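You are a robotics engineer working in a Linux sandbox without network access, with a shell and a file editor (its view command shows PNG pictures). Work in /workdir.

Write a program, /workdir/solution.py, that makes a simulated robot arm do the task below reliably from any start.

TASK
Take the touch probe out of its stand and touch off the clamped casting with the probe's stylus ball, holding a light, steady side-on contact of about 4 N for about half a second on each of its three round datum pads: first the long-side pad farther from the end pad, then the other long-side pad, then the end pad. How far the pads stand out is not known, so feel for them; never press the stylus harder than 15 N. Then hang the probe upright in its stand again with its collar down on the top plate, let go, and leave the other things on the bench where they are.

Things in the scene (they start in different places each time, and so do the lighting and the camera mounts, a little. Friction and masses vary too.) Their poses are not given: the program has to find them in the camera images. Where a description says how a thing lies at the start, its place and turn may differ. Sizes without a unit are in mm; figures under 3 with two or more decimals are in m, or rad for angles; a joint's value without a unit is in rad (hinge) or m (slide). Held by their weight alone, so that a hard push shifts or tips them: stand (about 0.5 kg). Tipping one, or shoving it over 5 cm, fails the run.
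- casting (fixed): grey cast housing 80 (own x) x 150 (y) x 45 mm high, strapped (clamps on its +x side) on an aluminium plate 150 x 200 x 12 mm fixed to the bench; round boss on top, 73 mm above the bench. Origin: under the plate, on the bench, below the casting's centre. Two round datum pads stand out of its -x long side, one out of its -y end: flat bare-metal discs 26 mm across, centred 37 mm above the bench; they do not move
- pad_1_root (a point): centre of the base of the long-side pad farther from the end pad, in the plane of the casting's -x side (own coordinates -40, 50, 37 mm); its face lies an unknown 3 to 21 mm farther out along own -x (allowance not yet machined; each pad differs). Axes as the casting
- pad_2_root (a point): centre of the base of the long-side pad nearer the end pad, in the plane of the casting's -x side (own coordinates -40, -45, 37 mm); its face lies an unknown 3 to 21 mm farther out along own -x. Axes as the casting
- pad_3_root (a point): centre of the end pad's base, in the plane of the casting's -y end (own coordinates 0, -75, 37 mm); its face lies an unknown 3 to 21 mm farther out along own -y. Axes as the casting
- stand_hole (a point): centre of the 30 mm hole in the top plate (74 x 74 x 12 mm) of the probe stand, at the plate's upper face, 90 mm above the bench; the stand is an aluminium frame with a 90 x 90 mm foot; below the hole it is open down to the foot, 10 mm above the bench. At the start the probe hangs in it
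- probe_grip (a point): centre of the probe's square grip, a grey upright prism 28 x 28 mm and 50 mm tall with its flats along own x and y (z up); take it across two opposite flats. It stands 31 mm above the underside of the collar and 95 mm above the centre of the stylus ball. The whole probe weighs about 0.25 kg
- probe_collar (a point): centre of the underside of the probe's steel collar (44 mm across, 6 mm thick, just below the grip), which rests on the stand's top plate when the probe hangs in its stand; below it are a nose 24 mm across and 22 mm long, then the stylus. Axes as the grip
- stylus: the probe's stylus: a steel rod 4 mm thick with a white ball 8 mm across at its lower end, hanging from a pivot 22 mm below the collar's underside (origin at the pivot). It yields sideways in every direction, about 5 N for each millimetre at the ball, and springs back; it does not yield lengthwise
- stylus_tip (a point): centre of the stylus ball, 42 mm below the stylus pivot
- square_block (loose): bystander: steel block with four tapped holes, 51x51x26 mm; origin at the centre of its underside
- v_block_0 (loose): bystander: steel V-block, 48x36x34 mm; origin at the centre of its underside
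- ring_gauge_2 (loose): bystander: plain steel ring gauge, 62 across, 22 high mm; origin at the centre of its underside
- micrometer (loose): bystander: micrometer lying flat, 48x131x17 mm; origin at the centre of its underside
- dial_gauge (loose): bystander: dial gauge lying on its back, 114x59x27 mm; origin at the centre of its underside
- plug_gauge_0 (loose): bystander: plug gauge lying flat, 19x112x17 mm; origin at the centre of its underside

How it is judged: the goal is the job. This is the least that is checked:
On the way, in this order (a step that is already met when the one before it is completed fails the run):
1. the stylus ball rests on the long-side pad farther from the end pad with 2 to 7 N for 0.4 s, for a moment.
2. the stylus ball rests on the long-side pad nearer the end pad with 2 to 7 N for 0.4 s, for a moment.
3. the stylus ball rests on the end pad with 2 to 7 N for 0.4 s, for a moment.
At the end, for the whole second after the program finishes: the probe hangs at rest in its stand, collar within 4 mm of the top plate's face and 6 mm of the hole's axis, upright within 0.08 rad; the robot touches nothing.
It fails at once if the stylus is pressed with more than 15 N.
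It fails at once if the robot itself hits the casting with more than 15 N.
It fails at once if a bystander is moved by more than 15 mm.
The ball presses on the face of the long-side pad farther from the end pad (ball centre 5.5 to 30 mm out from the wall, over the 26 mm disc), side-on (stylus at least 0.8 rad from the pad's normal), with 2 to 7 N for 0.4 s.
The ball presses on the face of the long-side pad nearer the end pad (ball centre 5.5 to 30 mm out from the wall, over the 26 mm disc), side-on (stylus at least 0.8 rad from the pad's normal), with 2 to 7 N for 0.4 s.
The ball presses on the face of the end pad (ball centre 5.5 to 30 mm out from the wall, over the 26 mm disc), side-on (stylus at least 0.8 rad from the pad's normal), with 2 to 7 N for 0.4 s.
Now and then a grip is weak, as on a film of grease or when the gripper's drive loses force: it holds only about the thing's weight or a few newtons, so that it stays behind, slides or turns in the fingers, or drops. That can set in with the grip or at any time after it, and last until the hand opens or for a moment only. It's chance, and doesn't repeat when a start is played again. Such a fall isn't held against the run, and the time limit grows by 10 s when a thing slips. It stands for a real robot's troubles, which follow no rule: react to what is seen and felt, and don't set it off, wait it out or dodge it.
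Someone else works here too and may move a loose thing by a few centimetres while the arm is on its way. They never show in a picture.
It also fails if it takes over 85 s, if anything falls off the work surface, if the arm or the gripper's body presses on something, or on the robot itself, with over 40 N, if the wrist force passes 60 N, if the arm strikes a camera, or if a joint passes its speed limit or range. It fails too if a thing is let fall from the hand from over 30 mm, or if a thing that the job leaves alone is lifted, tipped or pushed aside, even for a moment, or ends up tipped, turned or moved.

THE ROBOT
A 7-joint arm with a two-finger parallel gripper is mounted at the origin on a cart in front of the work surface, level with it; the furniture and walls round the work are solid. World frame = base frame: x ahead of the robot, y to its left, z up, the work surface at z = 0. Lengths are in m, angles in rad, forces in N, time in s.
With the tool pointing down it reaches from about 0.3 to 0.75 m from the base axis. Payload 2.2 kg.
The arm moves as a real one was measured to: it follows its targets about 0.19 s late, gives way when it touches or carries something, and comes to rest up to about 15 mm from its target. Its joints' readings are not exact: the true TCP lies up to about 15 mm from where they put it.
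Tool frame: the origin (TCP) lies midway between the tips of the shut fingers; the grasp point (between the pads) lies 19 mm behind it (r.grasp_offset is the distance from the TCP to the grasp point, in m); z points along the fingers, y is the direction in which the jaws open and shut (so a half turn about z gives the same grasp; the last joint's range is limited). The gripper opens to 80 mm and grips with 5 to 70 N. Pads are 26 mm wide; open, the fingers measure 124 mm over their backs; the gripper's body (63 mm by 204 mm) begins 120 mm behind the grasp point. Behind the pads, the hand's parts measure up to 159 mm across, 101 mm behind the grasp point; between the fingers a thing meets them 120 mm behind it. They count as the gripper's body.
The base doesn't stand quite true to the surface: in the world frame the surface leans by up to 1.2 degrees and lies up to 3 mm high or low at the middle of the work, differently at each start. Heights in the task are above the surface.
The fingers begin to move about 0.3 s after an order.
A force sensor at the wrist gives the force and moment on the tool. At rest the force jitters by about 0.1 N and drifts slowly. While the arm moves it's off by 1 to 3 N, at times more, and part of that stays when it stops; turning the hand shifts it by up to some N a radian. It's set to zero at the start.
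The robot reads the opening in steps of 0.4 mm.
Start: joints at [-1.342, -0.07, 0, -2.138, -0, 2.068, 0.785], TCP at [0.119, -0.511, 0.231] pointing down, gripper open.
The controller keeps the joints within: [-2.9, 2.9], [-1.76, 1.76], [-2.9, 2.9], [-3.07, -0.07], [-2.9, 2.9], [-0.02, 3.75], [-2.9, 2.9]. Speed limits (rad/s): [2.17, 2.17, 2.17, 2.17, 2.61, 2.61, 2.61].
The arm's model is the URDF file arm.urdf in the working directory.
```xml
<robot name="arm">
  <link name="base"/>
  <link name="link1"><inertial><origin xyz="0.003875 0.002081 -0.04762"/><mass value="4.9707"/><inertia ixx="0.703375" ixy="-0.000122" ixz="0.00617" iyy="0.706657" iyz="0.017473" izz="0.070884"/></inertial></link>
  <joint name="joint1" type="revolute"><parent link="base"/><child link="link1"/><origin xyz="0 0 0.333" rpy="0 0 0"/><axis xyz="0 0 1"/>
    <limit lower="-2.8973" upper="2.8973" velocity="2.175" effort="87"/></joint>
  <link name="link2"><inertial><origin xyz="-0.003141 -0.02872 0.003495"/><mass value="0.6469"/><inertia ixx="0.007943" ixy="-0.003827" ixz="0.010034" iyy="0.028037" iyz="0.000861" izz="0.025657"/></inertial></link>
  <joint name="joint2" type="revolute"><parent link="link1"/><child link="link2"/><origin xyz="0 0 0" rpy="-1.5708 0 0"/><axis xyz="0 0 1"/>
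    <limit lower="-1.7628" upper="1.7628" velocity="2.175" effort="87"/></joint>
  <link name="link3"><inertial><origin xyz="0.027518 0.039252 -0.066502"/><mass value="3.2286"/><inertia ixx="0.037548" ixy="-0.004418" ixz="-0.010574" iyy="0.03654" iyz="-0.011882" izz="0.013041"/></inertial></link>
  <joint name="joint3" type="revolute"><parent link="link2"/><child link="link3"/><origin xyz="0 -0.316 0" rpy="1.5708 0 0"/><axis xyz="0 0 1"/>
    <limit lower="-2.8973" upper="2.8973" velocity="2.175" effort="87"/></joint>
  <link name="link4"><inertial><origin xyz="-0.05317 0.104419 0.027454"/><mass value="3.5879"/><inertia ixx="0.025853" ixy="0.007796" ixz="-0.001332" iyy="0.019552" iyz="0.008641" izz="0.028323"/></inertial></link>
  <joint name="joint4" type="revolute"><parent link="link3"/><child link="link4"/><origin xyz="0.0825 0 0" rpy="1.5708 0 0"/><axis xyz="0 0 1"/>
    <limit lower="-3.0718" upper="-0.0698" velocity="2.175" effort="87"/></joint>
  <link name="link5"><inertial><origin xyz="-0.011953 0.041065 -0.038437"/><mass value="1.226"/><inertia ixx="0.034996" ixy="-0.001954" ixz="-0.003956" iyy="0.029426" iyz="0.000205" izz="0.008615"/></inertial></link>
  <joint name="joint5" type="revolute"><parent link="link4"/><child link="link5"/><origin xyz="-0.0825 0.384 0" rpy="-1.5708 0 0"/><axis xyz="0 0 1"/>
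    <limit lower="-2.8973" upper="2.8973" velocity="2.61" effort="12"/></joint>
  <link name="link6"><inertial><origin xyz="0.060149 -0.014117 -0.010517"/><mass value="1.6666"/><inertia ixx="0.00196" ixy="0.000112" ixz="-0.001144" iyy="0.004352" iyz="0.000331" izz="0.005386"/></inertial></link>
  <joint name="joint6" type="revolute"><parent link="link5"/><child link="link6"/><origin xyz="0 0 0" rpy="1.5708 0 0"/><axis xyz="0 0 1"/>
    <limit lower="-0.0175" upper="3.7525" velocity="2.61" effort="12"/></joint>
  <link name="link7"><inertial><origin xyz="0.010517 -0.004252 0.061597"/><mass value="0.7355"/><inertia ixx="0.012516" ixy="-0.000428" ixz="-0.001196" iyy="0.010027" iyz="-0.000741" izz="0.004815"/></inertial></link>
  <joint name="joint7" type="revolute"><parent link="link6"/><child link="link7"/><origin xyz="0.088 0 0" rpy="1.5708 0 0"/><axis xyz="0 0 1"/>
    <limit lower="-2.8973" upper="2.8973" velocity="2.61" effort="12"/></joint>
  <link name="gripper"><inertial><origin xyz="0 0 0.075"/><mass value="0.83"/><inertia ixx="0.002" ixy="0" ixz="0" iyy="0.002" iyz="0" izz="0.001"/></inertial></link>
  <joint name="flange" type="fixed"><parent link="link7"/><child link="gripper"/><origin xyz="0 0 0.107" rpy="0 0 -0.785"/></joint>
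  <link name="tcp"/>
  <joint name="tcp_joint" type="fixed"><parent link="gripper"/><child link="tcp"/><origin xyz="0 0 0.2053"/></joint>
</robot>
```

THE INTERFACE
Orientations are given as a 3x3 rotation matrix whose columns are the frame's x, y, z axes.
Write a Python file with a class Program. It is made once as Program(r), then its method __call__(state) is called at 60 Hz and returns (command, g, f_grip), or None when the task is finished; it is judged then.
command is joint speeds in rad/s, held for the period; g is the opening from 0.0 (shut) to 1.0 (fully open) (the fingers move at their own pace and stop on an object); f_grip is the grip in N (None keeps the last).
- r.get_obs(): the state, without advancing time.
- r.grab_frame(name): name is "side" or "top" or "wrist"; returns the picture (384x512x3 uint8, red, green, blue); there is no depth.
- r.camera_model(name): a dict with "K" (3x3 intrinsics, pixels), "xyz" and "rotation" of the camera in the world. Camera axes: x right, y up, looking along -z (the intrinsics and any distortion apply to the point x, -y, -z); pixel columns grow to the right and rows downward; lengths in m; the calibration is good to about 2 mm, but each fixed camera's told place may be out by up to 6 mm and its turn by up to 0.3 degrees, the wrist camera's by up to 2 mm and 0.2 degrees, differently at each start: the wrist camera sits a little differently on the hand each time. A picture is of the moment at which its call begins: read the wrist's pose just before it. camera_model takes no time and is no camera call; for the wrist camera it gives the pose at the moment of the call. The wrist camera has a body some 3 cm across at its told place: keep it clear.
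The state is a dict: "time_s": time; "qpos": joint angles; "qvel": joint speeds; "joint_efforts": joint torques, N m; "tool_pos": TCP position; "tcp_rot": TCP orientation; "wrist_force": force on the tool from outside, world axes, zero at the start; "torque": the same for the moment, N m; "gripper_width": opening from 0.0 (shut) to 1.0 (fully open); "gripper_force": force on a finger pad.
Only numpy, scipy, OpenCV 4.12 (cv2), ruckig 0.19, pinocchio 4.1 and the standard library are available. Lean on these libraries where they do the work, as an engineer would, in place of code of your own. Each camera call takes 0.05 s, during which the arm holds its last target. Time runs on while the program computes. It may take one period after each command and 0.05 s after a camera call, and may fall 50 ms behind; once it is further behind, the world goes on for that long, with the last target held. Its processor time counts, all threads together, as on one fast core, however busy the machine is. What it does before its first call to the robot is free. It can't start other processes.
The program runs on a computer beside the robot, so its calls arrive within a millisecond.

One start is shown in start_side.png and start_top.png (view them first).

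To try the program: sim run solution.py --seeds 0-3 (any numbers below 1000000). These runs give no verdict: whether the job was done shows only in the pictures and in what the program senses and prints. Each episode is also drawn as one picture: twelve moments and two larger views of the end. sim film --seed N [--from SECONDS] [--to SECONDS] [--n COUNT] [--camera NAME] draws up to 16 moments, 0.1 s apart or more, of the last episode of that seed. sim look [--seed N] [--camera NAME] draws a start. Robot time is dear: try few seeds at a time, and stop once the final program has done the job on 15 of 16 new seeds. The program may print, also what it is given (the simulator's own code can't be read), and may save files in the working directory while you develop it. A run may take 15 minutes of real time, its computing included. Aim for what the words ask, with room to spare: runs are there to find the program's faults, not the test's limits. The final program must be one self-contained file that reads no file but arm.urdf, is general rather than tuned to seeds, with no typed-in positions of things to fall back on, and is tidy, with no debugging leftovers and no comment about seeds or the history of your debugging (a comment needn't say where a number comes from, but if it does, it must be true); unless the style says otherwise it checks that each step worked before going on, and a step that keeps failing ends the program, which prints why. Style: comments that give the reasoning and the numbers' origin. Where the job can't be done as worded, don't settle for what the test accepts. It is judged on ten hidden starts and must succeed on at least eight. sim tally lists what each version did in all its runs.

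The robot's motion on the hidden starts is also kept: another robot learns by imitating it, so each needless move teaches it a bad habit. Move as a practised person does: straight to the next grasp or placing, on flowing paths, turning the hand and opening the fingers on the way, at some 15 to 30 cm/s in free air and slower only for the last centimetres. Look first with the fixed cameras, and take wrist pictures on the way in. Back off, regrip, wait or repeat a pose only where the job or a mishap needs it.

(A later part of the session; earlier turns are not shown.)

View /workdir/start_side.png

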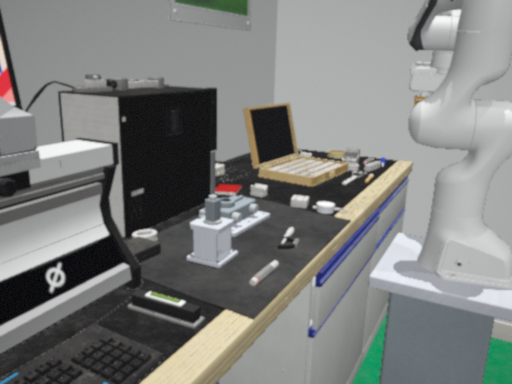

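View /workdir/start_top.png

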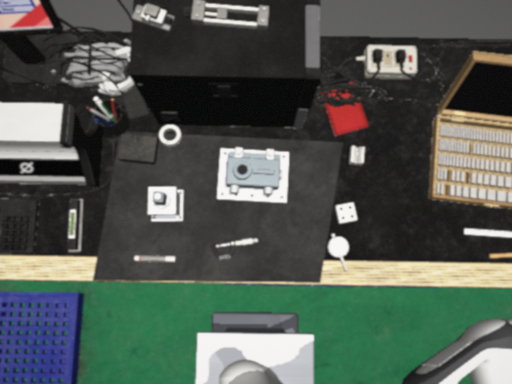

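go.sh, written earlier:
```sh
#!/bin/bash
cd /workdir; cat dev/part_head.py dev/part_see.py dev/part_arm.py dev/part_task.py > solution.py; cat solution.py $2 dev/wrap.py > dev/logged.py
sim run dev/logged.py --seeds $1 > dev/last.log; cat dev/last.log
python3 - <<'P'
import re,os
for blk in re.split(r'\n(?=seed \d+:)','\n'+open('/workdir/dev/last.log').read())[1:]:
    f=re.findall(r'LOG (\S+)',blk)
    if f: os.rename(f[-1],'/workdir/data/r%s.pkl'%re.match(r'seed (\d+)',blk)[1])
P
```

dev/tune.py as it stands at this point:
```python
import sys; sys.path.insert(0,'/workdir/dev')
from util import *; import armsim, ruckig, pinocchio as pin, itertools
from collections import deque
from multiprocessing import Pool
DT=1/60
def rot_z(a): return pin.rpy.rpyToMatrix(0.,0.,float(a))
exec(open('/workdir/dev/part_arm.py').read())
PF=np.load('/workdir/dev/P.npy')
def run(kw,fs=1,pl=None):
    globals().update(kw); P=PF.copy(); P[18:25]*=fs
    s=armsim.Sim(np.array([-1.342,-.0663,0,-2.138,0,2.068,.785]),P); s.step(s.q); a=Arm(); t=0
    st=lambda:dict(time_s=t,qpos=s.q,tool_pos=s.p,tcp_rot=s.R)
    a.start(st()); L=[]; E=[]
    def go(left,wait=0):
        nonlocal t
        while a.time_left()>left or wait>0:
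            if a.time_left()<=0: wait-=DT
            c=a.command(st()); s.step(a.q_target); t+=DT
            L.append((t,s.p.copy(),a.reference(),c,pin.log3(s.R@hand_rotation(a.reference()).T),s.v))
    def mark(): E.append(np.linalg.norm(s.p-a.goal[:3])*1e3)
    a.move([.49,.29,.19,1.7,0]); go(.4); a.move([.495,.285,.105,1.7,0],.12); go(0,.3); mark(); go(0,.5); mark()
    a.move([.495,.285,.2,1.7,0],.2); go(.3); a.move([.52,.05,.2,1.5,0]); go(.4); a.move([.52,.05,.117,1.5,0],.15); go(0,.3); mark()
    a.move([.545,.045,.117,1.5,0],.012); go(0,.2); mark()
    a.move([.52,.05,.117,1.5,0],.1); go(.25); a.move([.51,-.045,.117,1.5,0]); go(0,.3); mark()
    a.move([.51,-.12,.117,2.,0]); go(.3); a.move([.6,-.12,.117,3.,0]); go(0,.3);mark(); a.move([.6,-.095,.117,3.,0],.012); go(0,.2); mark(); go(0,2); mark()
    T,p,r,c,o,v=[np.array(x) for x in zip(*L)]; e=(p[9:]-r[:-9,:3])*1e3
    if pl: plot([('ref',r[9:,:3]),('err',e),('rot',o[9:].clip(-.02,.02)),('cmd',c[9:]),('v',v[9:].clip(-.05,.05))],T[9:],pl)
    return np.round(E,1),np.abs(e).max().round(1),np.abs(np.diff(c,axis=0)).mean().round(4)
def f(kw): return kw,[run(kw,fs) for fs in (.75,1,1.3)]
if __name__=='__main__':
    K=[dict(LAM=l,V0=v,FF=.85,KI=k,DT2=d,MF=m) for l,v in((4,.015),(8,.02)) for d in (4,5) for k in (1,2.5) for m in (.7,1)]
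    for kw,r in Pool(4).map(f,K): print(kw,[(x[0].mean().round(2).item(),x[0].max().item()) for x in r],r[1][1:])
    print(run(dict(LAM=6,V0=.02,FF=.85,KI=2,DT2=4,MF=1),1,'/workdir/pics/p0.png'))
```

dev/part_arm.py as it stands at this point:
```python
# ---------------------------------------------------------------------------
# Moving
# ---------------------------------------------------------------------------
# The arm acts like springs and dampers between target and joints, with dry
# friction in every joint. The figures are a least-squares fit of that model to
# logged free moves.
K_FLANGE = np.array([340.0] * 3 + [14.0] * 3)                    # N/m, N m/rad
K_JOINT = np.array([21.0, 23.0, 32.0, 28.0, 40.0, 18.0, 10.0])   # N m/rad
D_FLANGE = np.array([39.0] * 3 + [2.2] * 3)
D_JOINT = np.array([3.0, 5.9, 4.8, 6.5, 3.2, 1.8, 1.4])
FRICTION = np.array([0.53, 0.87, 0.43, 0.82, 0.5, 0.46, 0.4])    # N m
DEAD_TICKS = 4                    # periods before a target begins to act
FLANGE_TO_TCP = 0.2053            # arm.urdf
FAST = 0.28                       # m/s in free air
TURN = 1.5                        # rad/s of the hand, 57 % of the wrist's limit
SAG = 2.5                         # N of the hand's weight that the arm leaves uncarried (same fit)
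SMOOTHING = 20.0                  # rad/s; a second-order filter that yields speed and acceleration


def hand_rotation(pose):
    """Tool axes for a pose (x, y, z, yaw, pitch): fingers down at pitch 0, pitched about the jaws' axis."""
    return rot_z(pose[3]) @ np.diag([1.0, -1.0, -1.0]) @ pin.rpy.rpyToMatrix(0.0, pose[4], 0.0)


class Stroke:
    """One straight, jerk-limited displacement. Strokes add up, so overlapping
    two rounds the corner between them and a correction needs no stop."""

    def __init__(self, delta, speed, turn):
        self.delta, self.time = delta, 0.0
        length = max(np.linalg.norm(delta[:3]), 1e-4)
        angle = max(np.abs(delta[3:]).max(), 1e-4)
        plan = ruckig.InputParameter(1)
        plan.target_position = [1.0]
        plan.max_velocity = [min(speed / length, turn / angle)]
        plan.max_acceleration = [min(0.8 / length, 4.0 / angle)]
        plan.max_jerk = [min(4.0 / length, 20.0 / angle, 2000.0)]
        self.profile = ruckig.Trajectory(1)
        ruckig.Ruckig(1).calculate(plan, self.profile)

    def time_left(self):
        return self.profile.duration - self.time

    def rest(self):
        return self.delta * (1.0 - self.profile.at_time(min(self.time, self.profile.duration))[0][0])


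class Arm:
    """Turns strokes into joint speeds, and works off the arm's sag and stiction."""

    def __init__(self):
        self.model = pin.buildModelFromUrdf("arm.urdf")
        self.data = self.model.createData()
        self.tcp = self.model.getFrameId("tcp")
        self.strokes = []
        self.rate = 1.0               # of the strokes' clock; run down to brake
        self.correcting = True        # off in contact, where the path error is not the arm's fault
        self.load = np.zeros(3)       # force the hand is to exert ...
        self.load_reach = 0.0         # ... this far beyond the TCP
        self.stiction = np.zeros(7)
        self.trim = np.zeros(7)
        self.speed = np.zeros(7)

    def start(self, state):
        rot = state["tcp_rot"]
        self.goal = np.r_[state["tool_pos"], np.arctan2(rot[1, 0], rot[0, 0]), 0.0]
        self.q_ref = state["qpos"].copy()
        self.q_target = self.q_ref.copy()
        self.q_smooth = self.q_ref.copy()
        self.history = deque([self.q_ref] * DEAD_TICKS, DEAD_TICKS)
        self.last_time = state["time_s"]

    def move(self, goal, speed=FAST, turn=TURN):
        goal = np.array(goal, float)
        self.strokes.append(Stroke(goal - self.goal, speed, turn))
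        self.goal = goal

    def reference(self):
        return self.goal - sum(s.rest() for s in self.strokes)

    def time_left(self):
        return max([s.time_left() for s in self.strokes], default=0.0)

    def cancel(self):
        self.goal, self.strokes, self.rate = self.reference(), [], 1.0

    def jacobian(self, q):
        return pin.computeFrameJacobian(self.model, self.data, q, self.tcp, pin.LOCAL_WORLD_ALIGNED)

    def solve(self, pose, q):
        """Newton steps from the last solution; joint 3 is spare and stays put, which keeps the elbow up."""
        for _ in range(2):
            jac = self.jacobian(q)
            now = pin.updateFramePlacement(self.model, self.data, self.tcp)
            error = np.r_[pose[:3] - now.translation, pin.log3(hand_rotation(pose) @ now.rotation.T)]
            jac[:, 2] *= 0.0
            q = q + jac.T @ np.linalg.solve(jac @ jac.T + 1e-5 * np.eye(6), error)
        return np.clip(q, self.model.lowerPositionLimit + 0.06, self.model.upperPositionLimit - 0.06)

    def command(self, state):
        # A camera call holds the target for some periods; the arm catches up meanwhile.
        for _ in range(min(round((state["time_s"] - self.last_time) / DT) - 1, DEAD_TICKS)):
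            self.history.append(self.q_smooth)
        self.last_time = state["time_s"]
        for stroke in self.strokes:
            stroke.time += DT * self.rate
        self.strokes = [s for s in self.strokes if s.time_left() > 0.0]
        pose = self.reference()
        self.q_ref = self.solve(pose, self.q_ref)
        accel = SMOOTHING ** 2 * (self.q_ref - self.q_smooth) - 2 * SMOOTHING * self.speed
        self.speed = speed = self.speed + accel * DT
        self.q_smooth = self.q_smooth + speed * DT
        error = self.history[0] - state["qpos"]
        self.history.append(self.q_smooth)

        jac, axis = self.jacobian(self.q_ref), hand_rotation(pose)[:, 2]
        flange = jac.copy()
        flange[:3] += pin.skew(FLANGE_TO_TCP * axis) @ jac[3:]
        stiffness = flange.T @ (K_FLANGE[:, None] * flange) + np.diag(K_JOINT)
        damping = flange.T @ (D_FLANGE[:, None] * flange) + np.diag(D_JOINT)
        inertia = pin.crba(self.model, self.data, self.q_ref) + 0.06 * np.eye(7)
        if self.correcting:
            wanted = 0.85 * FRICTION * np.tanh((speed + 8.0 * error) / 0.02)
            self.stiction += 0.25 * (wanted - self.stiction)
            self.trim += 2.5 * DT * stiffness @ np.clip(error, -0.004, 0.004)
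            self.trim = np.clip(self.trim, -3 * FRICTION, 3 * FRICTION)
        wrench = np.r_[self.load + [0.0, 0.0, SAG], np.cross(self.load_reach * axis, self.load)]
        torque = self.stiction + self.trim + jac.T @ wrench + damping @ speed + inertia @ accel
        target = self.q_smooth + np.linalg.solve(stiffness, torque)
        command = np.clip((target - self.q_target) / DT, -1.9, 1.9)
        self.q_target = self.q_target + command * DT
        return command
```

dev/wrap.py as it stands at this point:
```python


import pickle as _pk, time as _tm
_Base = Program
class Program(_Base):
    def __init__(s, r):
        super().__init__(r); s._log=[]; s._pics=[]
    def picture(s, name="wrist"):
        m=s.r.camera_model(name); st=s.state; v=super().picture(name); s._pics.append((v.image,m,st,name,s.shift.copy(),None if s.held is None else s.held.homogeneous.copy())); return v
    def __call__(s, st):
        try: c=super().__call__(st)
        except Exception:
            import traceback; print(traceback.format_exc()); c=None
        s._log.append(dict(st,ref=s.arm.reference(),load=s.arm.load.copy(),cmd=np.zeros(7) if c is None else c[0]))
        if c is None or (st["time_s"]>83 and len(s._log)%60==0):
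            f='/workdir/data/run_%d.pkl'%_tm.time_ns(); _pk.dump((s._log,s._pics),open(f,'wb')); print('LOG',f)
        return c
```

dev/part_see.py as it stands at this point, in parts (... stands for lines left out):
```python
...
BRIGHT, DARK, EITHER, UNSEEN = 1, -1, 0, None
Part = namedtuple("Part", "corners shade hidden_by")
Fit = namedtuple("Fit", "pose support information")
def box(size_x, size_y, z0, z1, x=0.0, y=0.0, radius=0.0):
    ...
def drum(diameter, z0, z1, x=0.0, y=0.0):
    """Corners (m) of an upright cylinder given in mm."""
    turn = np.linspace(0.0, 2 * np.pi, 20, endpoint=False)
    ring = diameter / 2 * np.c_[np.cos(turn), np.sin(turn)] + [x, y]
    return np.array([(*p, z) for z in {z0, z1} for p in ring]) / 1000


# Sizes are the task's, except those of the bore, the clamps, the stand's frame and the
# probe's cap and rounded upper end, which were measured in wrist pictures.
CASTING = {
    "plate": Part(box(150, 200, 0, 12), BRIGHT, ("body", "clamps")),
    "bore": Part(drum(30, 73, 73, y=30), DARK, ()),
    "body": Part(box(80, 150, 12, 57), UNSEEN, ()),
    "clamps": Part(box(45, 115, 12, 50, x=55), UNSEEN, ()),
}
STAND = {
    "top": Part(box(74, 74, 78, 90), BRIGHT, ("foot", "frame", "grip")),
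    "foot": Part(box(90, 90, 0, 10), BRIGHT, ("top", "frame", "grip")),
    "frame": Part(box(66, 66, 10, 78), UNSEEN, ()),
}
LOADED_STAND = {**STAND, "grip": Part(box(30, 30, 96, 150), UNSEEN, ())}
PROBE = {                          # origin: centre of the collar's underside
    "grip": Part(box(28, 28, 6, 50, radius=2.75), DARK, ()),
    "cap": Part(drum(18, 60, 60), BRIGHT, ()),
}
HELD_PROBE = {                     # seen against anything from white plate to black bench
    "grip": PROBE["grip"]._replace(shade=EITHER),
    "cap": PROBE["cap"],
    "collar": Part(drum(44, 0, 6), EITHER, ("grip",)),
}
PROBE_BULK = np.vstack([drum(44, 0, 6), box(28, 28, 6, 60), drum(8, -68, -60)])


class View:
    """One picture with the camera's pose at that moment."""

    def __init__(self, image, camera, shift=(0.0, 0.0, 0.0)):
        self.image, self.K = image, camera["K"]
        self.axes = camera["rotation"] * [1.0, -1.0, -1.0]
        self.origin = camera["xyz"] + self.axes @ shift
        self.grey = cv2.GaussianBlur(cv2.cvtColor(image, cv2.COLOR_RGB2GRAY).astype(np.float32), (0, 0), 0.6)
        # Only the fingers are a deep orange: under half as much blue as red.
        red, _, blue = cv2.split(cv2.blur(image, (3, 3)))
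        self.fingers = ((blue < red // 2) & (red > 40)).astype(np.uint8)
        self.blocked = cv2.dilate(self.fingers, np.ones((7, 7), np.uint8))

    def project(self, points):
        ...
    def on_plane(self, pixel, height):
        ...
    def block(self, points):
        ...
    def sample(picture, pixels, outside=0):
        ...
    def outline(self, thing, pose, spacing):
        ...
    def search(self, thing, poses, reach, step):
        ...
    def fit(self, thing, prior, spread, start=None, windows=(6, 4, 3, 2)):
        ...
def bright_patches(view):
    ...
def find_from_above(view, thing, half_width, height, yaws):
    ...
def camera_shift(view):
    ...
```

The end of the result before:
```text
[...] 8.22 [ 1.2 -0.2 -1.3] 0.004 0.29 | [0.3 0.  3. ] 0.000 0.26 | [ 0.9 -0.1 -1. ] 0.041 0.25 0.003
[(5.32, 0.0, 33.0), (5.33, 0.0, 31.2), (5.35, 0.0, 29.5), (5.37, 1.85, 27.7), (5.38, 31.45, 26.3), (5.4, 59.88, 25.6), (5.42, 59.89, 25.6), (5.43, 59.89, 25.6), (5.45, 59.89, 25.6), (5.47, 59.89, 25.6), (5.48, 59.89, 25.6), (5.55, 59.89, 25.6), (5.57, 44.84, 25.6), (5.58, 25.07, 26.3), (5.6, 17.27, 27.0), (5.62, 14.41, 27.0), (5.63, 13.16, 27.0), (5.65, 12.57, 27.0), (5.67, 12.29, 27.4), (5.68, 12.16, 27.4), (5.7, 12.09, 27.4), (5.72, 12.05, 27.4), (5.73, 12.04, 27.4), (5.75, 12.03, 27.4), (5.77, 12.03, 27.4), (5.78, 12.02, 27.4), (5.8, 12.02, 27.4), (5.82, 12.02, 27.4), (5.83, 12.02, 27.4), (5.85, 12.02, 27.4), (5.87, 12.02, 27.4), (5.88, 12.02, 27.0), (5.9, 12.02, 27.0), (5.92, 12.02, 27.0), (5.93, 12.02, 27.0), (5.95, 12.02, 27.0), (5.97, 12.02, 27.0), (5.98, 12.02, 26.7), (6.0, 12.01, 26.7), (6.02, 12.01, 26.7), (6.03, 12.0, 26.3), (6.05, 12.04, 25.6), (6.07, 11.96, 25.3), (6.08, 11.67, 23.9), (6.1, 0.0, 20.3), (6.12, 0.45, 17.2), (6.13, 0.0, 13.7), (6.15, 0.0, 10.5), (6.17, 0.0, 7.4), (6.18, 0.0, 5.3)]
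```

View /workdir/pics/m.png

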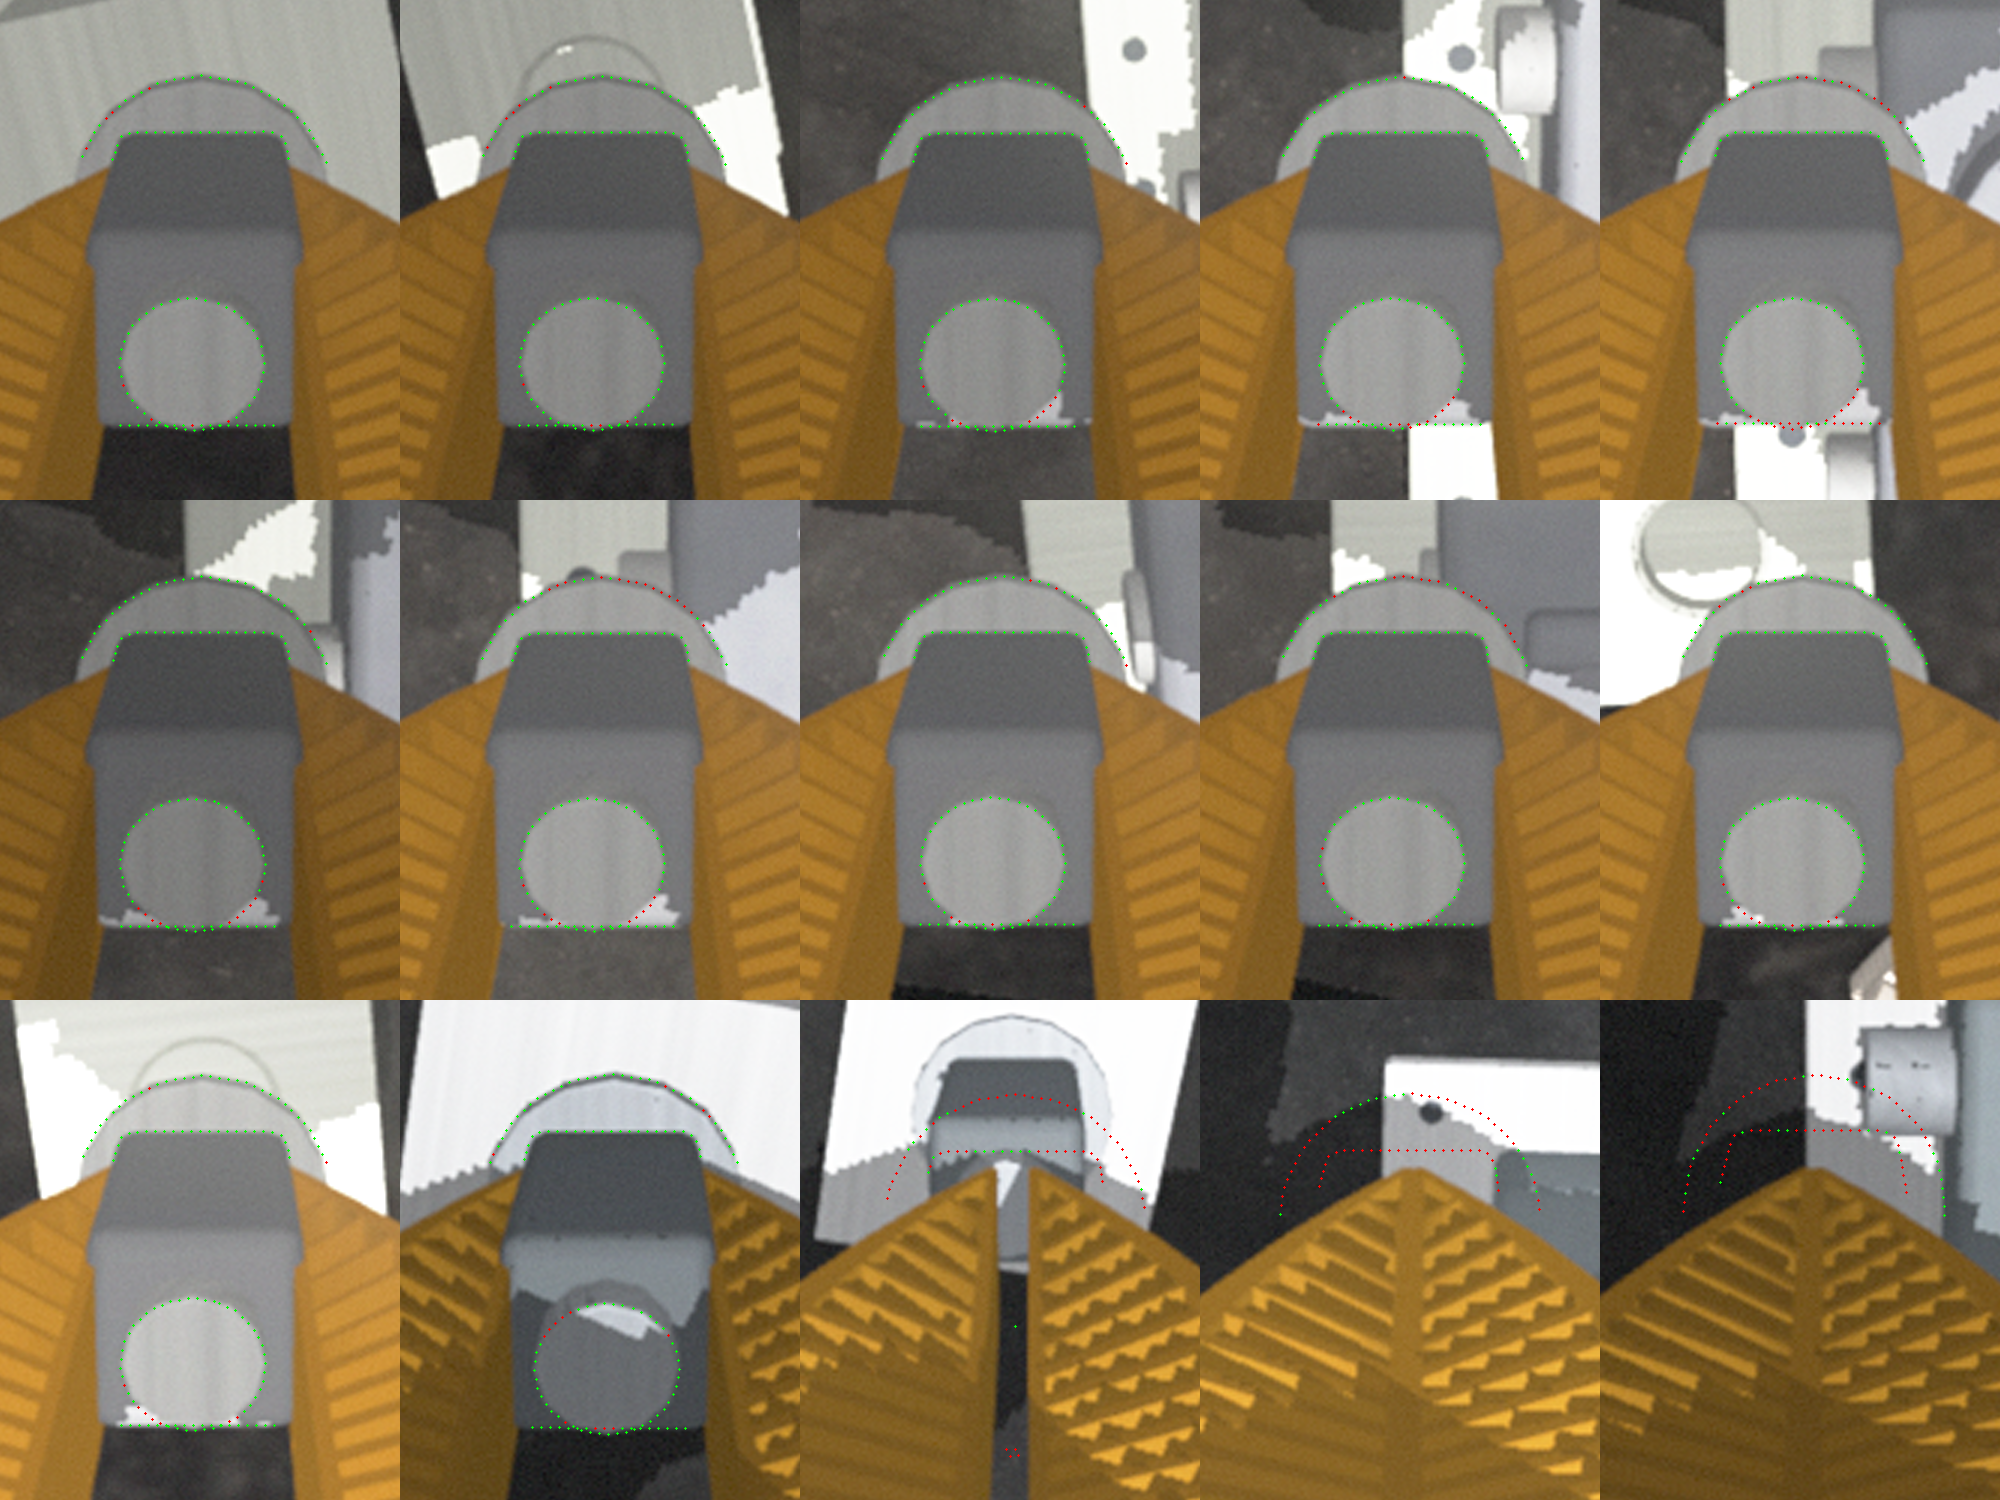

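```bash
cd /workdir; python3 - <<'E'
s=open('dev/part_arm.py').read()
s=s.replace('''        self.load = np.zeros(3)       # force the hand is to exert ...
        self.load_reach = 0.0         # ... this far beyond the TCP
''','''        self.weight = 0.0             # N carried in the fingers
        self.push = np.zeros(3)       # N to exert on the world ...
        self.push_reach = 0.0         # ... this far beyond the TCP
        self.wrench = np.zeros(6)
''')
s=s.replace('''        wrench = np.r_[self.load + [0.0, 0.0, SAG], np.cross(self.load_reach * axis, self.load)]
''','''        wrench = np.r_[self.push + (SAG + self.weight) * UP, np.cross(self.push_reach * axis, self.push)]
        self.wrench += 0.2 * (wrench - self.wrench)
''').replace("jac.T @ wrench","jac.T @ self.wrench")
s=s.replace('''    def reference(self):''','''    def shift(self, offset, speed=FAST):
        self.move(self.goal + np.r_[offset, 0.0, 0.0], speed)

    def move_level(self, goal):
        """Go over `goal` at the height already aimed for."""
        self.move(np.r_[goal[:2], self.goal[2], goal[3:]])

    def reference(self):''')
open('dev/part_arm.py','w').write(s)
s=open('dev/wrap.py').read().replace("s.arm.load.copy()","s.arm.push.copy()")
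s=s.replace("    def __call__(s, st):",'''    def _p(s,*a): print("%.2f"%s.state["time_s"],*a)
    def locate(s,view,thing,pose,*a,**k):
        f=super().locate(view,thing,pose,*a,**k)
        d=None if f is None else (f.translation-pose.translation)*1e3
        if f is None or np.linalg.norm(d)>4: s._p("loc",list(thing)[0],None if f is None else d.round(1))
        return f
    def touch(s,i):
        n=len(s._log); r=yield from super().touch(i)
        W=np.array([np.r_[l["wrist_force"],l["torque"]] for l in s._log[n:]]); W-=np.median(W[12:24],0); F=np.linalg.norm(W[:,3:5],axis=1)/.388
        b=[s.casting.actInv((pin.SE3(l["tcp_rot"],l["tool_pos"])*s.held).act(BALL))-PADS[i][0] for l in s._log[n:]][F.argmax()]
        s._p("pad",i,"peak %.1f in3-5 %.2fs F %.1f"%(F.max(),((F>3)&(F<5)).sum()/60,np.linalg.norm(W[F>3.6,:3].mean(0))),"ball",(b*1e3).round(1))
        return r
    def recover(s):
        s._p("SLIP w %.1f f %.1f"%(s.width()*1e3,s.state["gripper_force"]),s.state["tool_pos"].round(3)); return (yield from super().recover())
    def release(s):
        s._p("release",(s.stand.actInv((s.hand()*s.held).translation)*1e3-[0,0,90]).round(1)); return (yield from super().release())
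    def __call__(s, st):''')
open('dev/wrap.py','w').write(s)
E
cat > dev/part_task.py <<'E'


# ---------------------------------------------------------------------------
# The job
# ---------------------------------------------------------------------------
HOLE = np.array([0.0, 0.0, 0.090])      # in the stand
BALL = np.array([0.0, 0.0, -0.064])     # in the probe
PADS = [(np.array([-0.040, 0.050, 0.037]), np.array([-1.0, 0.0, 0.0])),      # root and normal, in the casting,
        (np.array([-0.040, -0.045, 0.037]), np.array([-1.0, 0.0, 0.0])),     # in the order of touching
        (np.array([0.0, -0.075, 0.037]), np.array([0.0, -1.0, 0.0]))]
PROBE_WEIGHT = 2.45      # N
FULL_OPENING = 0.080
OPENING = 0.060          # 16 mm of air on each side of the grip
GRIP_FORCE = 60.0        # N
TIP_HEIGHT = 0.013       # of the TCP over the collar's underside: the grip's centre (31) less the grasp offset (19), plus 1
HOVER = 0.075            # TCP over the grasp: clears the probe's cap (47 mm) with the arm's 15 mm error
CARRY = 0.092            # collar over the stand: the ball (68 mm lower) clears the top plate by 24 mm
STANDOFF = 0.032         # ball centre from the wall: longest pad (21) + ball (4) + 7 mm for errors
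CREEP = 0.014            # m/s; some 6 kg of arm meeting the 5 N/mm stylus at this speed make under 3 N
TOUCH_FORCE = 4.0        # N
SENSOR_TO_TCP = 0.312    # the moment is taken about joint 7's origin (arm.urdf: 0.107 + 0.2053)
SEEN = 0.55              # support above which a fit is believed; absent things get about 0.3
ATTEMPTS = 3
# How far a wrist picture may move a thing from where it was thought to be (m, rad). Joint
# reading errors and the bench's lean make even fixed things seem shifted and tilted.
BENCH_SPREAD = [0.02, 0.02, 0.012, 0.015, 0.015, 0.1]
HOLD_SPREAD = [0.002, 0.001, 0.004, 0.004, 0.04, 0.02]      # the jaws fix all but sliding and pitching
FLIP = np.diag([1.0, -1.0, -1.0])       # an upright probe's axes in the tool frame


class Failed(Exception):
    """The job cannot go on."""


class Slipped(Exception):
    """The hold on the probe is no longer what it was."""


class Program:
    """The job is written as a generator; each `yield` lets one control period pass."""

    def __init__(self, r):
        self.r = r
        self.arm = Arm()
        self.opening = FULL_OPENING
        self.shift = np.zeros(3)
        self.casting = self.stand = None
        self.held = None              # the probe's pose in the tool frame, while it is in the fingers
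        self.trusted = False          # the hold has given no cause for doubt
        self.wrenches = deque(maxlen=60)
        self.steps = self.job()

    def __call__(self, state):
        self.state = state
        self.wrenches.append(np.r_[state["wrist_force"], state["torque"]])
        try:
            next(self.steps)
        except StopIteration:
            return None
        except Failed as reason:
            print("Stopped:", reason)
            return None
        return self.arm.command(self.state), self.opening / FULL_OPENING, GRIP_FORCE

    def job(self):
        self.survey()
        touched = 0
        for _ in range(2 * ATTEMPTS):
            try:
                while touched < len(PADS):
                    if self.held is None:
                        yield from self.fetch(self.pad_yaw(touched))
                    yield from self.go_to_pad(touched)
                    yield from self.touch(touched)
                    touched += 1
                if self.held is not None:
                    yield from self.hang()
                yield from self.withdraw()
                return
            except Slipped as sign:
                print(f"{self.state['time_s']:.1f} s: {sign}")
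                yield from self.recover()
        raise Failed("the probe keeps slipping in the fingers")

    # -- senses -------------------------------------------------------------

    def hand(self):
        return pin.SE3(self.state["tcp_rot"], self.state["tool_pos"])

    def probe(self):
        return self.hand() * self.held

    def width(self):
        return self.state["gripper_width"] * FULL_OPENING

    def firm(self):
        return self.state["gripper_force"] > 0.6 * GRIP_FORCE

    def wrench(self, periods=3):
        return np.median(list(self.wrenches)[-periods:], axis=0)

    def side_force(self, zero):
        """Level force on the ball. It is taken from the moment: on a lever of 0.39 m that is some five
        times quieter than the force reading, and far less disturbed by the arm's motion."""
        lever = self.probe().act(BALL) - self.hand().act(-SENSOR_TO_TCP * UP)
        return np.cross((self.wrench() - zero)[3:], lever) / (lever @ lever)

    def picture(self, name="wrist"):
        hand, camera = self.hand(), self.r.camera_model(name)
        view = View(self.r.grab_frame(name), camera, hand, self.shift if name == "wrist" else np.zeros(3))
        self.state = self.r.get_obs()
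        return view

    def survey(self):
        """Find casting and stand from above. That is good to a centimetre or two as the arm
        reckons; wrist pictures on the way in, which share the arm's errors, do the rest."""
        self.arm.start(self.state)
        self.shift = camera_shift(self.picture())
        for _ in range(ATTEMPTS):
            top = self.picture("top")
            casting = find_from_above(top, CASTING, 0.073, 0.012, np.arange(0.0, 2 * np.pi, 0.13))
            stand = find_from_above(top, LOADED_STAND, 0.047, 0.05, np.arange(-np.pi / 4, np.pi / 4, 0.13))
            if casting and stand and min(casting.support, stand.support) > SEEN:
                self.casting, self.stand = casting.pose, stand.pose
                return
        raise Failed("the top camera does not show both the casting and the stand")

    def locate(self, view, thing, pose, reach):
        """Refit a thing near `pose`; failing that, search as far as someone may have moved it."""
        turned = [pose * upright(np.zeros(3), yaw) for yaw in np.arange(-0.6, 0.61, 0.15)]
        best = None
        for poses, distance in (([pose], reach), (turned, 0.07)):
            guess = view.search(thing, poses, distance, 0.005)
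            fit = view.fit(thing, pin.SE3(guess.rotation, pose.translation), BENCH_SPREAD, guess, (8, 5, 3, 2))
            if fit.support > 0.8:
                return fit.pose
            best = fit if best is None or fit.support > best.support else best
        return best.pose if best.support > SEEN else None

    def see_stand(self, view, thing, reach):
        pose = self.locate(view, thing, self.stand, reach)
        if pose is None:
            raise Failed("the wrist camera does not show the stand")
        self.stand = pose

    def see_casting(self, reach):
        """A poor view is passed over: the casting is fixed, and the touch is checked in any case."""
        pose = self.locate(self.look_holding(), CASTING, self.casting, reach)
        self.casting = self.casting if pose is None else pose
        return pose is not None

    def see_hanging_probe(self, reach):
        """Fit the probe in its stand. It may sit 3 mm off centre, at any turn."""
        view = self.picture()
        self.see_stand(view, LOADED_STAND, reach)
        poses = [self.stand * upright(HOLE, yaw) for yaw in np.arange(-np.pi / 4, np.pi / 4, 0.1)]
        guess = view.search(PROBE, poses, 0.002, 0.002)
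        centred = pin.SE3(guess.rotation, self.stand.act(HOLE))
        return view.fit(PROBE, centred, [0.002, 0.002, 0.001, 0.004, 0.004, 0.2], guess, (4, 3, 2))

    def look_holding(self):
        """Take a wrist picture, check in it how the probe sits in the fingers, and mask the probe out."""
        view = self.picture()
        expected = view.hand * self.held
        fit = view.fit(HELD_PROBE, expected, HOLD_SPREAD, windows=(5, 3, 2))
        if fit.support < 0.65:
            # Try the ways it can go between flat jaws: slide down, and pitch about the pads' centre.
            pads = upright((TIP_HEIGHT + self.r.grasp_offset) * UP, 0.0)
            level = view.hand * pin.SE3(self.held.rotation, self.held.translation)
            poses = [level * pads * pin.exp6(np.array([0, 0, 0, 0, pitch, 0.0])) * upright(-slide * UP, 0.0) * pads.inverse()
                     for slide in np.arange(-0.004, 0.037, 0.004) for pitch in np.arange(-0.4, 0.41, 0.1)]
            other = view.fit(HELD_PROBE, view.search(HELD_PROBE, poses, 0.002, 0.002), HOLD_SPREAD, windows=(6, 4, 3, 2))
            fit = other if other.support > fit.support + 0.1 else fit
        # Under 4 mm at the ball is within the fit's scatter.
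        if fit.support > SEEN and np.linalg.norm(fit.pose.act(BALL) - expected.act(BALL)) > 0.004:
            self.held = view.hand.inverse() * fit.pose
            if self.trusted:
                raise Slipped("the probe has moved in the fingers")
        view.block(place(view.hand * self.held, PROBE_BULK))
        return view

    # -- letting time pass --------------------------------------------------

    def tick(self):
        yield
        if self.held is not None and self.width() < 0.020:
            raise Slipped("the fingers have closed on nothing")
        if self.trusted and not self.firm():
            raise Slipped("the grip has lost its force")

    def wait_for(self, condition, limit):
        """Let time pass until the condition holds, for at most `limit` seconds; say whether it does."""
        end = self.state["time_s"] + limit
        while not condition() and self.state["time_s"] < end:
            yield from self.tick()
        return condition()

    def wait(self, seconds):
        yield from self.wait_for(lambda: False, seconds)

    def run_until(self, time_left):
        """Let the strokes run until only `time_left` of them remains; the next one overlaps by that much."""
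        yield from self.wait_for(lambda: self.arm.time_left() <= time_left, 15.0)

    def run_until_over(self, distance):
        yield from self.wait_for(lambda: np.linalg.norm((self.arm.goal - self.arm.reference())[:2]) < distance, 15.0)

    def brake(self):
        """Stop along the path in 0.2 s."""
        while self.arm.time_left() > 0.0 and self.arm.rate > 0.0:
            self.arm.rate = max(self.arm.rate - DT / 0.2, 0.0)
            yield
        self.arm.cancel()

    # -- where the hand should be -------------------------------------------

    def pad_yaw(self, index):
        """The jaws shut along the pad's normal, so the touch cannot swivel the probe between them.
        Of the two such turns this is the one with the camera on the side away from the clamps."""
        return nearest_turn(yaw_of(self.casting), 0.0, 2 * np.pi) + (np.pi / 2 if index < 2 else np.pi)

    def hand_for(self, collar, yaw):
        """The hand pose that holds the probe upright with its collar at `collar`."""
        axis = self.held.rotation[:, 2]
        pose = np.r_[collar, np.clip(yaw, *yaw_range(collar)), np.arctan2(axis[0], -axis[2])]
        pose[:3] -= hand_rotation(pose) @ self.held.translation
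        return pose

    def hand_at_casting(self, ball, index):
        return self.hand_for(self.casting.act(ball) - BALL, self.pad_yaw(index))

    def hand_at_stand(self, height, yaw):
        return self.hand_for(self.stand.act(HOLE + height * UP), yaw)

    @staticmethod
    def grasp_pose(probe, yaw):
        """Across the pair of flats nearest to `yaw` that the wrist can reach."""
        low, high = yaw_range(probe.translation)
        yaw = nearest_turn(yaw_of(probe), np.clip(yaw, low + np.pi / 4, high - np.pi / 4), np.pi / 2)
        return np.r_[probe.act(TIP_HEIGHT * UP), yaw, 0.0]

    def in_stand(self):
        """Whether the ball is down in the stand's hole."""
        ball = self.stand.actInv(self.probe().act(BALL))
        return np.linalg.norm(ball[:2]) < 0.02 and ball[2] < HOLE[2] + 0.01

    # -- taking the probe ---------------------------------------------------

    def fetch(self, yaw):
        for _ in range(ATTEMPTS):
            probe = yield from self.reach_for_probe(yaw)
            if probe is not None and (yield from self.close_on(probe)):
                self.arm.move(self.hand_at_stand(CARRY, self.arm.goal[3]))
                yield from self.run_until(0.35)
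                self.look_holding()
                return
        raise Failed("could not get a square hold of the probe")

    def reach_for_probe(self, yaw):
        """Bring the open fingers round the grip; return the probe's pose, or None if it moved meanwhile."""
        arm, self.opening = self.arm, OPENING
        goal = self.grasp_pose(self.stand * upright(HOLE, 0.0), yaw)
        beside = np.linalg.norm((goal - arm.goal)[:2]) < 0.008 and abs(arm.goal[4]) < 0.15
        if beside:
            yaw = arm.goal[3]
        else:
            arm.move_level(goal)
            yield from self.run_until(0.55)
            arm.move(goal + [0.0, 0.0, HOVER, 0.0, 0.0])
            yield from self.run_until_over(0.025)
            yaw = goal[3]
        probe = self.see_hanging_probe(0.03).pose
        goal = self.grasp_pose(probe, yaw)
        arm.move_level(goal)
        yield from self.run_until_over(0.022)
        arm.move(goal, 0.15)
        if not beside:
            # A last look as the fingertips pass the cap, where the arm's errors are those of the grasp.
            yield from self.wait_for(lambda: self.state["tool_pos"][2] < goal[2] + 0.05, 2.0)
            before, probe = probe, self.see_hanging_probe(0.005).pose
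            if np.linalg.norm(probe.translation - before.translation) > 0.010:
                yield from self.brake()
                arm.move(np.r_[arm.goal[:2], goal[2] + HOVER, arm.goal[3:]])
                yield from self.run_until(0.1)
                return None
            arm.move(self.grasp_pose(probe, goal[3]))
        yield from self.run_until(0.15)      # the fingers start 0.3 s after their order
        return probe

    def close_on(self, probe):
        """Shut the fingers; say whether they hold two opposite flats (28 mm, a little less under load)."""
        self.opening = 0.0
        yield from self.wait_for(lambda: self.state["gripper_force"] > 5.0 and self.width() < 0.030, 1.5)
        yield from self.wait(0.05)
        if not 0.022 < self.width() < 0.030:
            self.opening = OPENING
            yield from self.wait_for(lambda: self.width() > OPENING - 0.005, 1.5)
            return False
        # The jaws centre and square the probe; the picture then gives its place between them.
        seen = self.hand().inverse() * probe
        axis = seen.rotation[:, 2]
        self.held = pin.SE3(FLIP @ pin.rpy.rpyToMatrix(0.0, np.arctan2(axis[0], -axis[2]), 0.0), seen.translation * [1.0, 0.0, 1.0])
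        view = self.picture()
        fit = view.fit(HELD_PROBE, view.hand * self.held, HOLD_SPREAD, windows=(5, 3, 2))
        if fit.support > SEEN:
            self.held = view.hand.inverse() * fit.pose
        self.trusted, self.arm.weight = True, PROBE_WEIGHT
        return True

    # -- touching off -------------------------------------------------------

    def go_to_pad(self, index):
        """Bring the ball to the stand-off in front of a pad: from above, or along the wall from the pad before."""
        arm = self.arm
        spot = PADS[index][0] + STANDOFF * PADS[index][1]
        ball = self.casting.actInv(place(upright(arm.goal[:3], 0.0), hand_rotation(arm.goal) @ self.held.act(BALL)))
        if ball[2] > 0.06:
            arm.move_level(self.hand_at_casting(spot, index))
            yield from self.run_until(0.45)
            # Down to where the ball is still 20 mm over the casting's top, until a picture has placed the pad.
            arm.shift((0.082 - ball[2]) * UP)
            yield from self.run_until_over(0.02)
            if not self.see_casting(0.03):
                yield from self.run_until(0.0)
                if not self.see_casting(0.03):
                    raise Failed("the wrist camera does not show the casting")
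            arm.move(self.hand_at_casting(spot, index), 0.15)
        elif index == 2 and ball[0] < -0.04:
            # Round the corner where the two stand-off lines cross, turning the hand all the way.
            corner = np.array([PADS[1][0][0] - STANDOFF, spot[1], spot[2]])
            arm.move(np.r_[arm.goal[:3], self.hand_at_casting(spot, index)[3:]])
            arm.move(np.r_[self.hand_at_casting(corner, index)[:3], arm.goal[3:]], 0.15)
            yield from self.wait(0.45)
            arm.move(self.hand_at_casting(spot, index), 0.15)
        else:
            arm.move(self.hand_at_casting(spot, index))
        yield from self.run_until(0.2)
        self.see_casting(0.005)
        arm.move(self.hand_at_casting(spot, index))
        yield from self.run_until(0.15)

    def touch(self, index):
        root, normal = PADS[index]
        for _ in range(ATTEMPTS):
            on_pad = yield from self.press(index)
            self.arm.push, self.arm.correcting = np.zeros(3), True
            self.arm.move(self.hand_at_casting(root + STANDOFF * normal, index))
            # The ball must be back beyond the longest pad before it has gone far sideways.
            yield from self.run_until(0.3 if on_pad else 0.0)
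            if on_pad:
                return
        raise Failed(f"no steady contact on pad {index + 1}")

    def press(self, index):
        """Creep up to a pad and hold the force; say whether that was done, and on the pad's face."""
        arm, (root, own_normal) = self.arm, PADS[index]
        normal = self.casting.rotation @ own_normal
        arm.shift(-STANDOFF * normal, CREEP)
        # The sensor's zero shifts with every move, so take it now, within the 7 mm that are surely free.
        yield from self.wait(0.45)
        zero = self.wrench(12)

        def force():
            return self.side_force(zero) @ normal

        if not (yield from self.wait_for(lambda: force() > 0.8, arm.time_left() + 0.2)):
            return False
        # From here the arm's springs are the force source. At 3 /s the loop settles
        # without overshoot in spite of the arm's 0.19 s of lag.
        arm.cancel()
        arm.correcting, arm.push_reach = False, self.held.act(BALL)[2]
        push, steady, pictured = 1.0, 0.0, False
        for _ in range(round(4.0 / DT)):
            push = np.clip(push + 3.0 * DT * (TOUCH_FORCE - force()), -6.0, 10.0)
            arm.push = -push * normal
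            steady = steady + DT if abs(force() - TOUCH_FORCE) < 0.8 else 0.0
            if steady > 0.35 and not pictured:
                pictured = True
                self.see_casting(0.005)
            if steady > 0.5:
                ball = self.casting.actInv(self.probe().act(BALL)) - root
                out = ball @ own_normal
                return 0.003 < out < 0.029 and np.linalg.norm(ball - out * own_normal) < 0.009
            yield from self.tick()
        return False

    # -- hanging the probe up -----------------------------------------------

    def hang(self):
        arm, yaw = self.arm, self.arm.goal[3]
        if not self.in_stand():
            # Straight up first, for the ball to pass over the casting and the stand.
            rise = self.hand_at_stand(CARRY, yaw)[2] - arm.goal[2]
            if rise > 0.005:
                arm.shift(rise * UP)
                yield from self.run_until(0.45)
            arm.move(self.hand_at_stand(CARRY, yaw))
            yield from self.run_until(0.3)
            self.see_stand(self.look_holding(), STAND, 0.03)
            arm.move(self.hand_at_stand(CARRY, yaw))
            yield from self.run_until_over(0.008)      # the ball has 11 mm of room in the hole
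        for _ in range(ATTEMPTS):
            if (yield from self.seat(yaw)):
                yield from self.release()
                return
        raise Failed("the probe's nose does not go into the stand")

    def seat(self, yaw):
        """Lower the probe until the stand takes it; say whether it is then down on its collar."""
        arm = self.arm

        def height():
            return self.stand.actInv(self.probe().translation)[2] - HOLE[2]

        if height() > 0.018:
            # The nose (22 mm long) has only 3 mm of room: line it up from a picture taken just above the hole.
            arm.move(self.hand_at_stand(0.028, yaw), 0.15)
            yield from self.run_until(0.3)
            self.see_stand(self.look_holding(), STAND, 0.005)
            arm.move(self.hand_at_stand(0.028, yaw))
            yield from self.run_until(0.25)
        zero = self.wrench(30)
        arm.move(self.hand_at_stand(-0.007, yaw), 0.035)
        # 3 N is the probe's weight and a little more, well above the reading's noise at this speed.
        yield from self.wait_for(lambda: (self.wrench() - zero)[2] > 3.0, arm.time_left() + 0.3)
        arm.cancel()
        if height() < 0.005:
            return True
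        arm.shift(0.012 * UP)
        yield from self.run_until(0.0)
        return False

    def release(self):
        self.held, self.trusted, self.opening = None, False, OPENING
        self.arm.weight, self.arm.correcting = 0.0, False
        if not (yield from self.wait_for(lambda: self.width() > 0.034, 2.0)):
            raise Failed("the fingers do not open")
        self.arm.correcting = True

    def withdraw(self):
        self.arm.shift(HOVER * UP)
        yield from self.run_until(0.0)
        if self.see_hanging_probe(0.005).support < 0.4:
            raise Failed("the probe is not seen hanging in its stand")

    # -- mishaps ------------------------------------------------------------

    def recover(self):
        arm = self.arm
        self.trusted, arm.push, arm.correcting = False, np.zeros(3), True
        yield from self.brake()
        try:
            yield from self.wait(0.2)
            self.look_holding()
            print("   held", (self.held.translation*1e3).round(1), self.held.rotation[:, 2].round(2), self.state["gripper_force"], self.wrench(6)[2])
            yield from self.hang()
        except Slipped:
            self.held, arm.weight, self.opening = None, 0.0, FULL_OPENING
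            yield from self.brake()
            yield from self.find_lost()

    def find_lost(self):
        arm = self.arm
        arm.move(np.r_[arm.goal[:2], 0.2, arm.goal[3:]])
        yield from self.run_until(0.0)
        yield from self.wait(0.5)
        if np.linalg.norm(arm.goal[:2] - self.stand.translation[:2]) < 0.03 and self.see_hanging_probe(0.01).support > 0.5:
            return
        self.picture(); self.picture("top"); self.picture("side")
        raise Failed("dropped")
E
python3 - <<'E'
s=open('/workdir/dev/part_see.py').read()
s=s.replace('''def __init__(self, image, camera, shift=(0.0, 0.0, 0.0)):
        self.image, self.K = image, camera["K"]''','''def __init__(self, image, camera, hand, shift):
        self.image, self.K, self.hand = image, camera["K"], hand''').replace("with the camera's pose at","with the camera's and the hand's pose at")
open('/workdir/dev/part_see.py','w').write(s)
s=open('/workdir/dev/part_arm.py').read()
s=s.replace('''class Stroke:''','''def yaw_range(position):
    """Hand yaws that keep joint 7 within 2.75 rad (of its 2.9) with the fingers down at `position`."""
    middle = np.arctan2(position[1], position[0]) + np.pi / 4
    return middle - 2.75, middle + 2.75


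class Stroke:''')
open('/workdir/dev/part_arm.py','w').write(s)
E
dev/go.sh 0-3
```

```text
seed 0: ran (23.57 s, 0.15 s of it while the program computed)
  peaks (forces smoothed over 0.04 s; joint_speed as a share of its limit): {'wrist_N': 6.59, 'joint_speed': 0.62}
  printed:
    3.63 loc top [  2.3 -10.    9.2]
    7.03 loc plate [ 3.  -9.9  9.1]
    9.53 pad 0 peak 4.2 in3-5 0.70s F 4.3 ball [-22.7  -0.8   0.2]
    13.05 pad 1 peak 4.3 in3-5 0.77s F 4.2 ball [-13.8   0.5  -0.4]
    16.87 pad 2 peak 4.4 in3-5 0.70s F 4.1 ball [  0.4 -19.2   1.1]
    20.87 release [0.3 0.5 1. ]
    LOG /workdir/data/run_1799222736426621274.pkl
seed 1: ran (24.17 s, 0.14 s of it while the program computed)
  peaks (forces smoothed over 0.04 s; joint_speed as a share of its limit): {'wrist_N': 5.6, 'joint_speed': 0.62}
  printed:
    2.35 loc top [  1.2 -21.4   2.4]
    6.28 loc plate [ 10.6 -17.7   2.8]
    9.60 pad 0 peak 4.2 in3-5 0.77s F 4.0 ball [-14.6  -0.3  -0.5]
    13.17 pad 1 peak 4.2 in3-5 0.75s F 4.3 ball [-13.3   0.5  -0.7]
    18.02 pad 2 peak 4.4 in3-5 0.68s F 4.2 ball [-0.6 -6.3 -0. ]
    21.48 release [ 0.7 -0.   0.2]
    LOG /workdir/data/run_1799222737466445812.pkl
seed 2: ran (24.51 s, 0.14 s of it while the program computed)
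  peaks (forces smoothed over 0.04 s; joint_speed as a share of its limit): {'wrist_N': 7.73, 'joint_speed': 0.64}
  printed:
    3.60 loc top [  2.3 -10.   12.7]
    4.12 loc top [-0.4  0.2 -4.1]
    6.85 loc plate [  2.4 -12.3   6. ]
    9.82 pad 0 peak 4.2 in3-5 0.75s F 3.9 ball [-18.5   0.6  -1. ]
    13.22 pad 1 peak 4.2 in3-5 0.77s F 4.3 ball [-16.1   0.3  -0.3]
    17.95 pad 2 peak 4.4 in3-5 0.68s F 4.5 ball [-0.6 -7.1 -0.4]
    21.82 release [0.2 1.  3.3]
    LOG /workdir/data/run_1799222744329409023.pkl
seed 3: ran (22.51 s, 0.14 s of it while the program computed)
  peaks (forces smoothed over 0.04 s; joint_speed as a share of its limit): {'wrist_N': 7.46, 'joint_speed': 0.64}
  printed:
    3.63 loc top [ 9.7 -3.7 -1.1]
    4.23 loc top [-0.1  2.3  6.9]
    6.85 loc plate [ 8.3 -4.2  6.8]
    9.28 pad 0 peak 4.2 in3-5 0.68s F 4.2 ball [-23.    0.5   1.2]
    12.23 pad 1 peak 4.3 in3-5 0.73s F 4.1 ball [-20.9   0.7  -0.8]
    16.08 pad 2 peak 4.4 in3-5 0.70s F 4.7 ball [ -0.7 -19.2  -0.1]
    19.82 release [0.  0.8 1.4]
    LOG /workdir/data/run_1799222737697087868.pkl
seed 0 drawn, picture: /workdir/pics/film_34_0.png
seed 1 drawn, picture: /workdir/pics/film_34_1.png
seed 2 drawn, picture: /workdir/pics/film_34_2.png
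seed 3 drawn, picture: /workdir/pics/film_34_3.png
4 run
```

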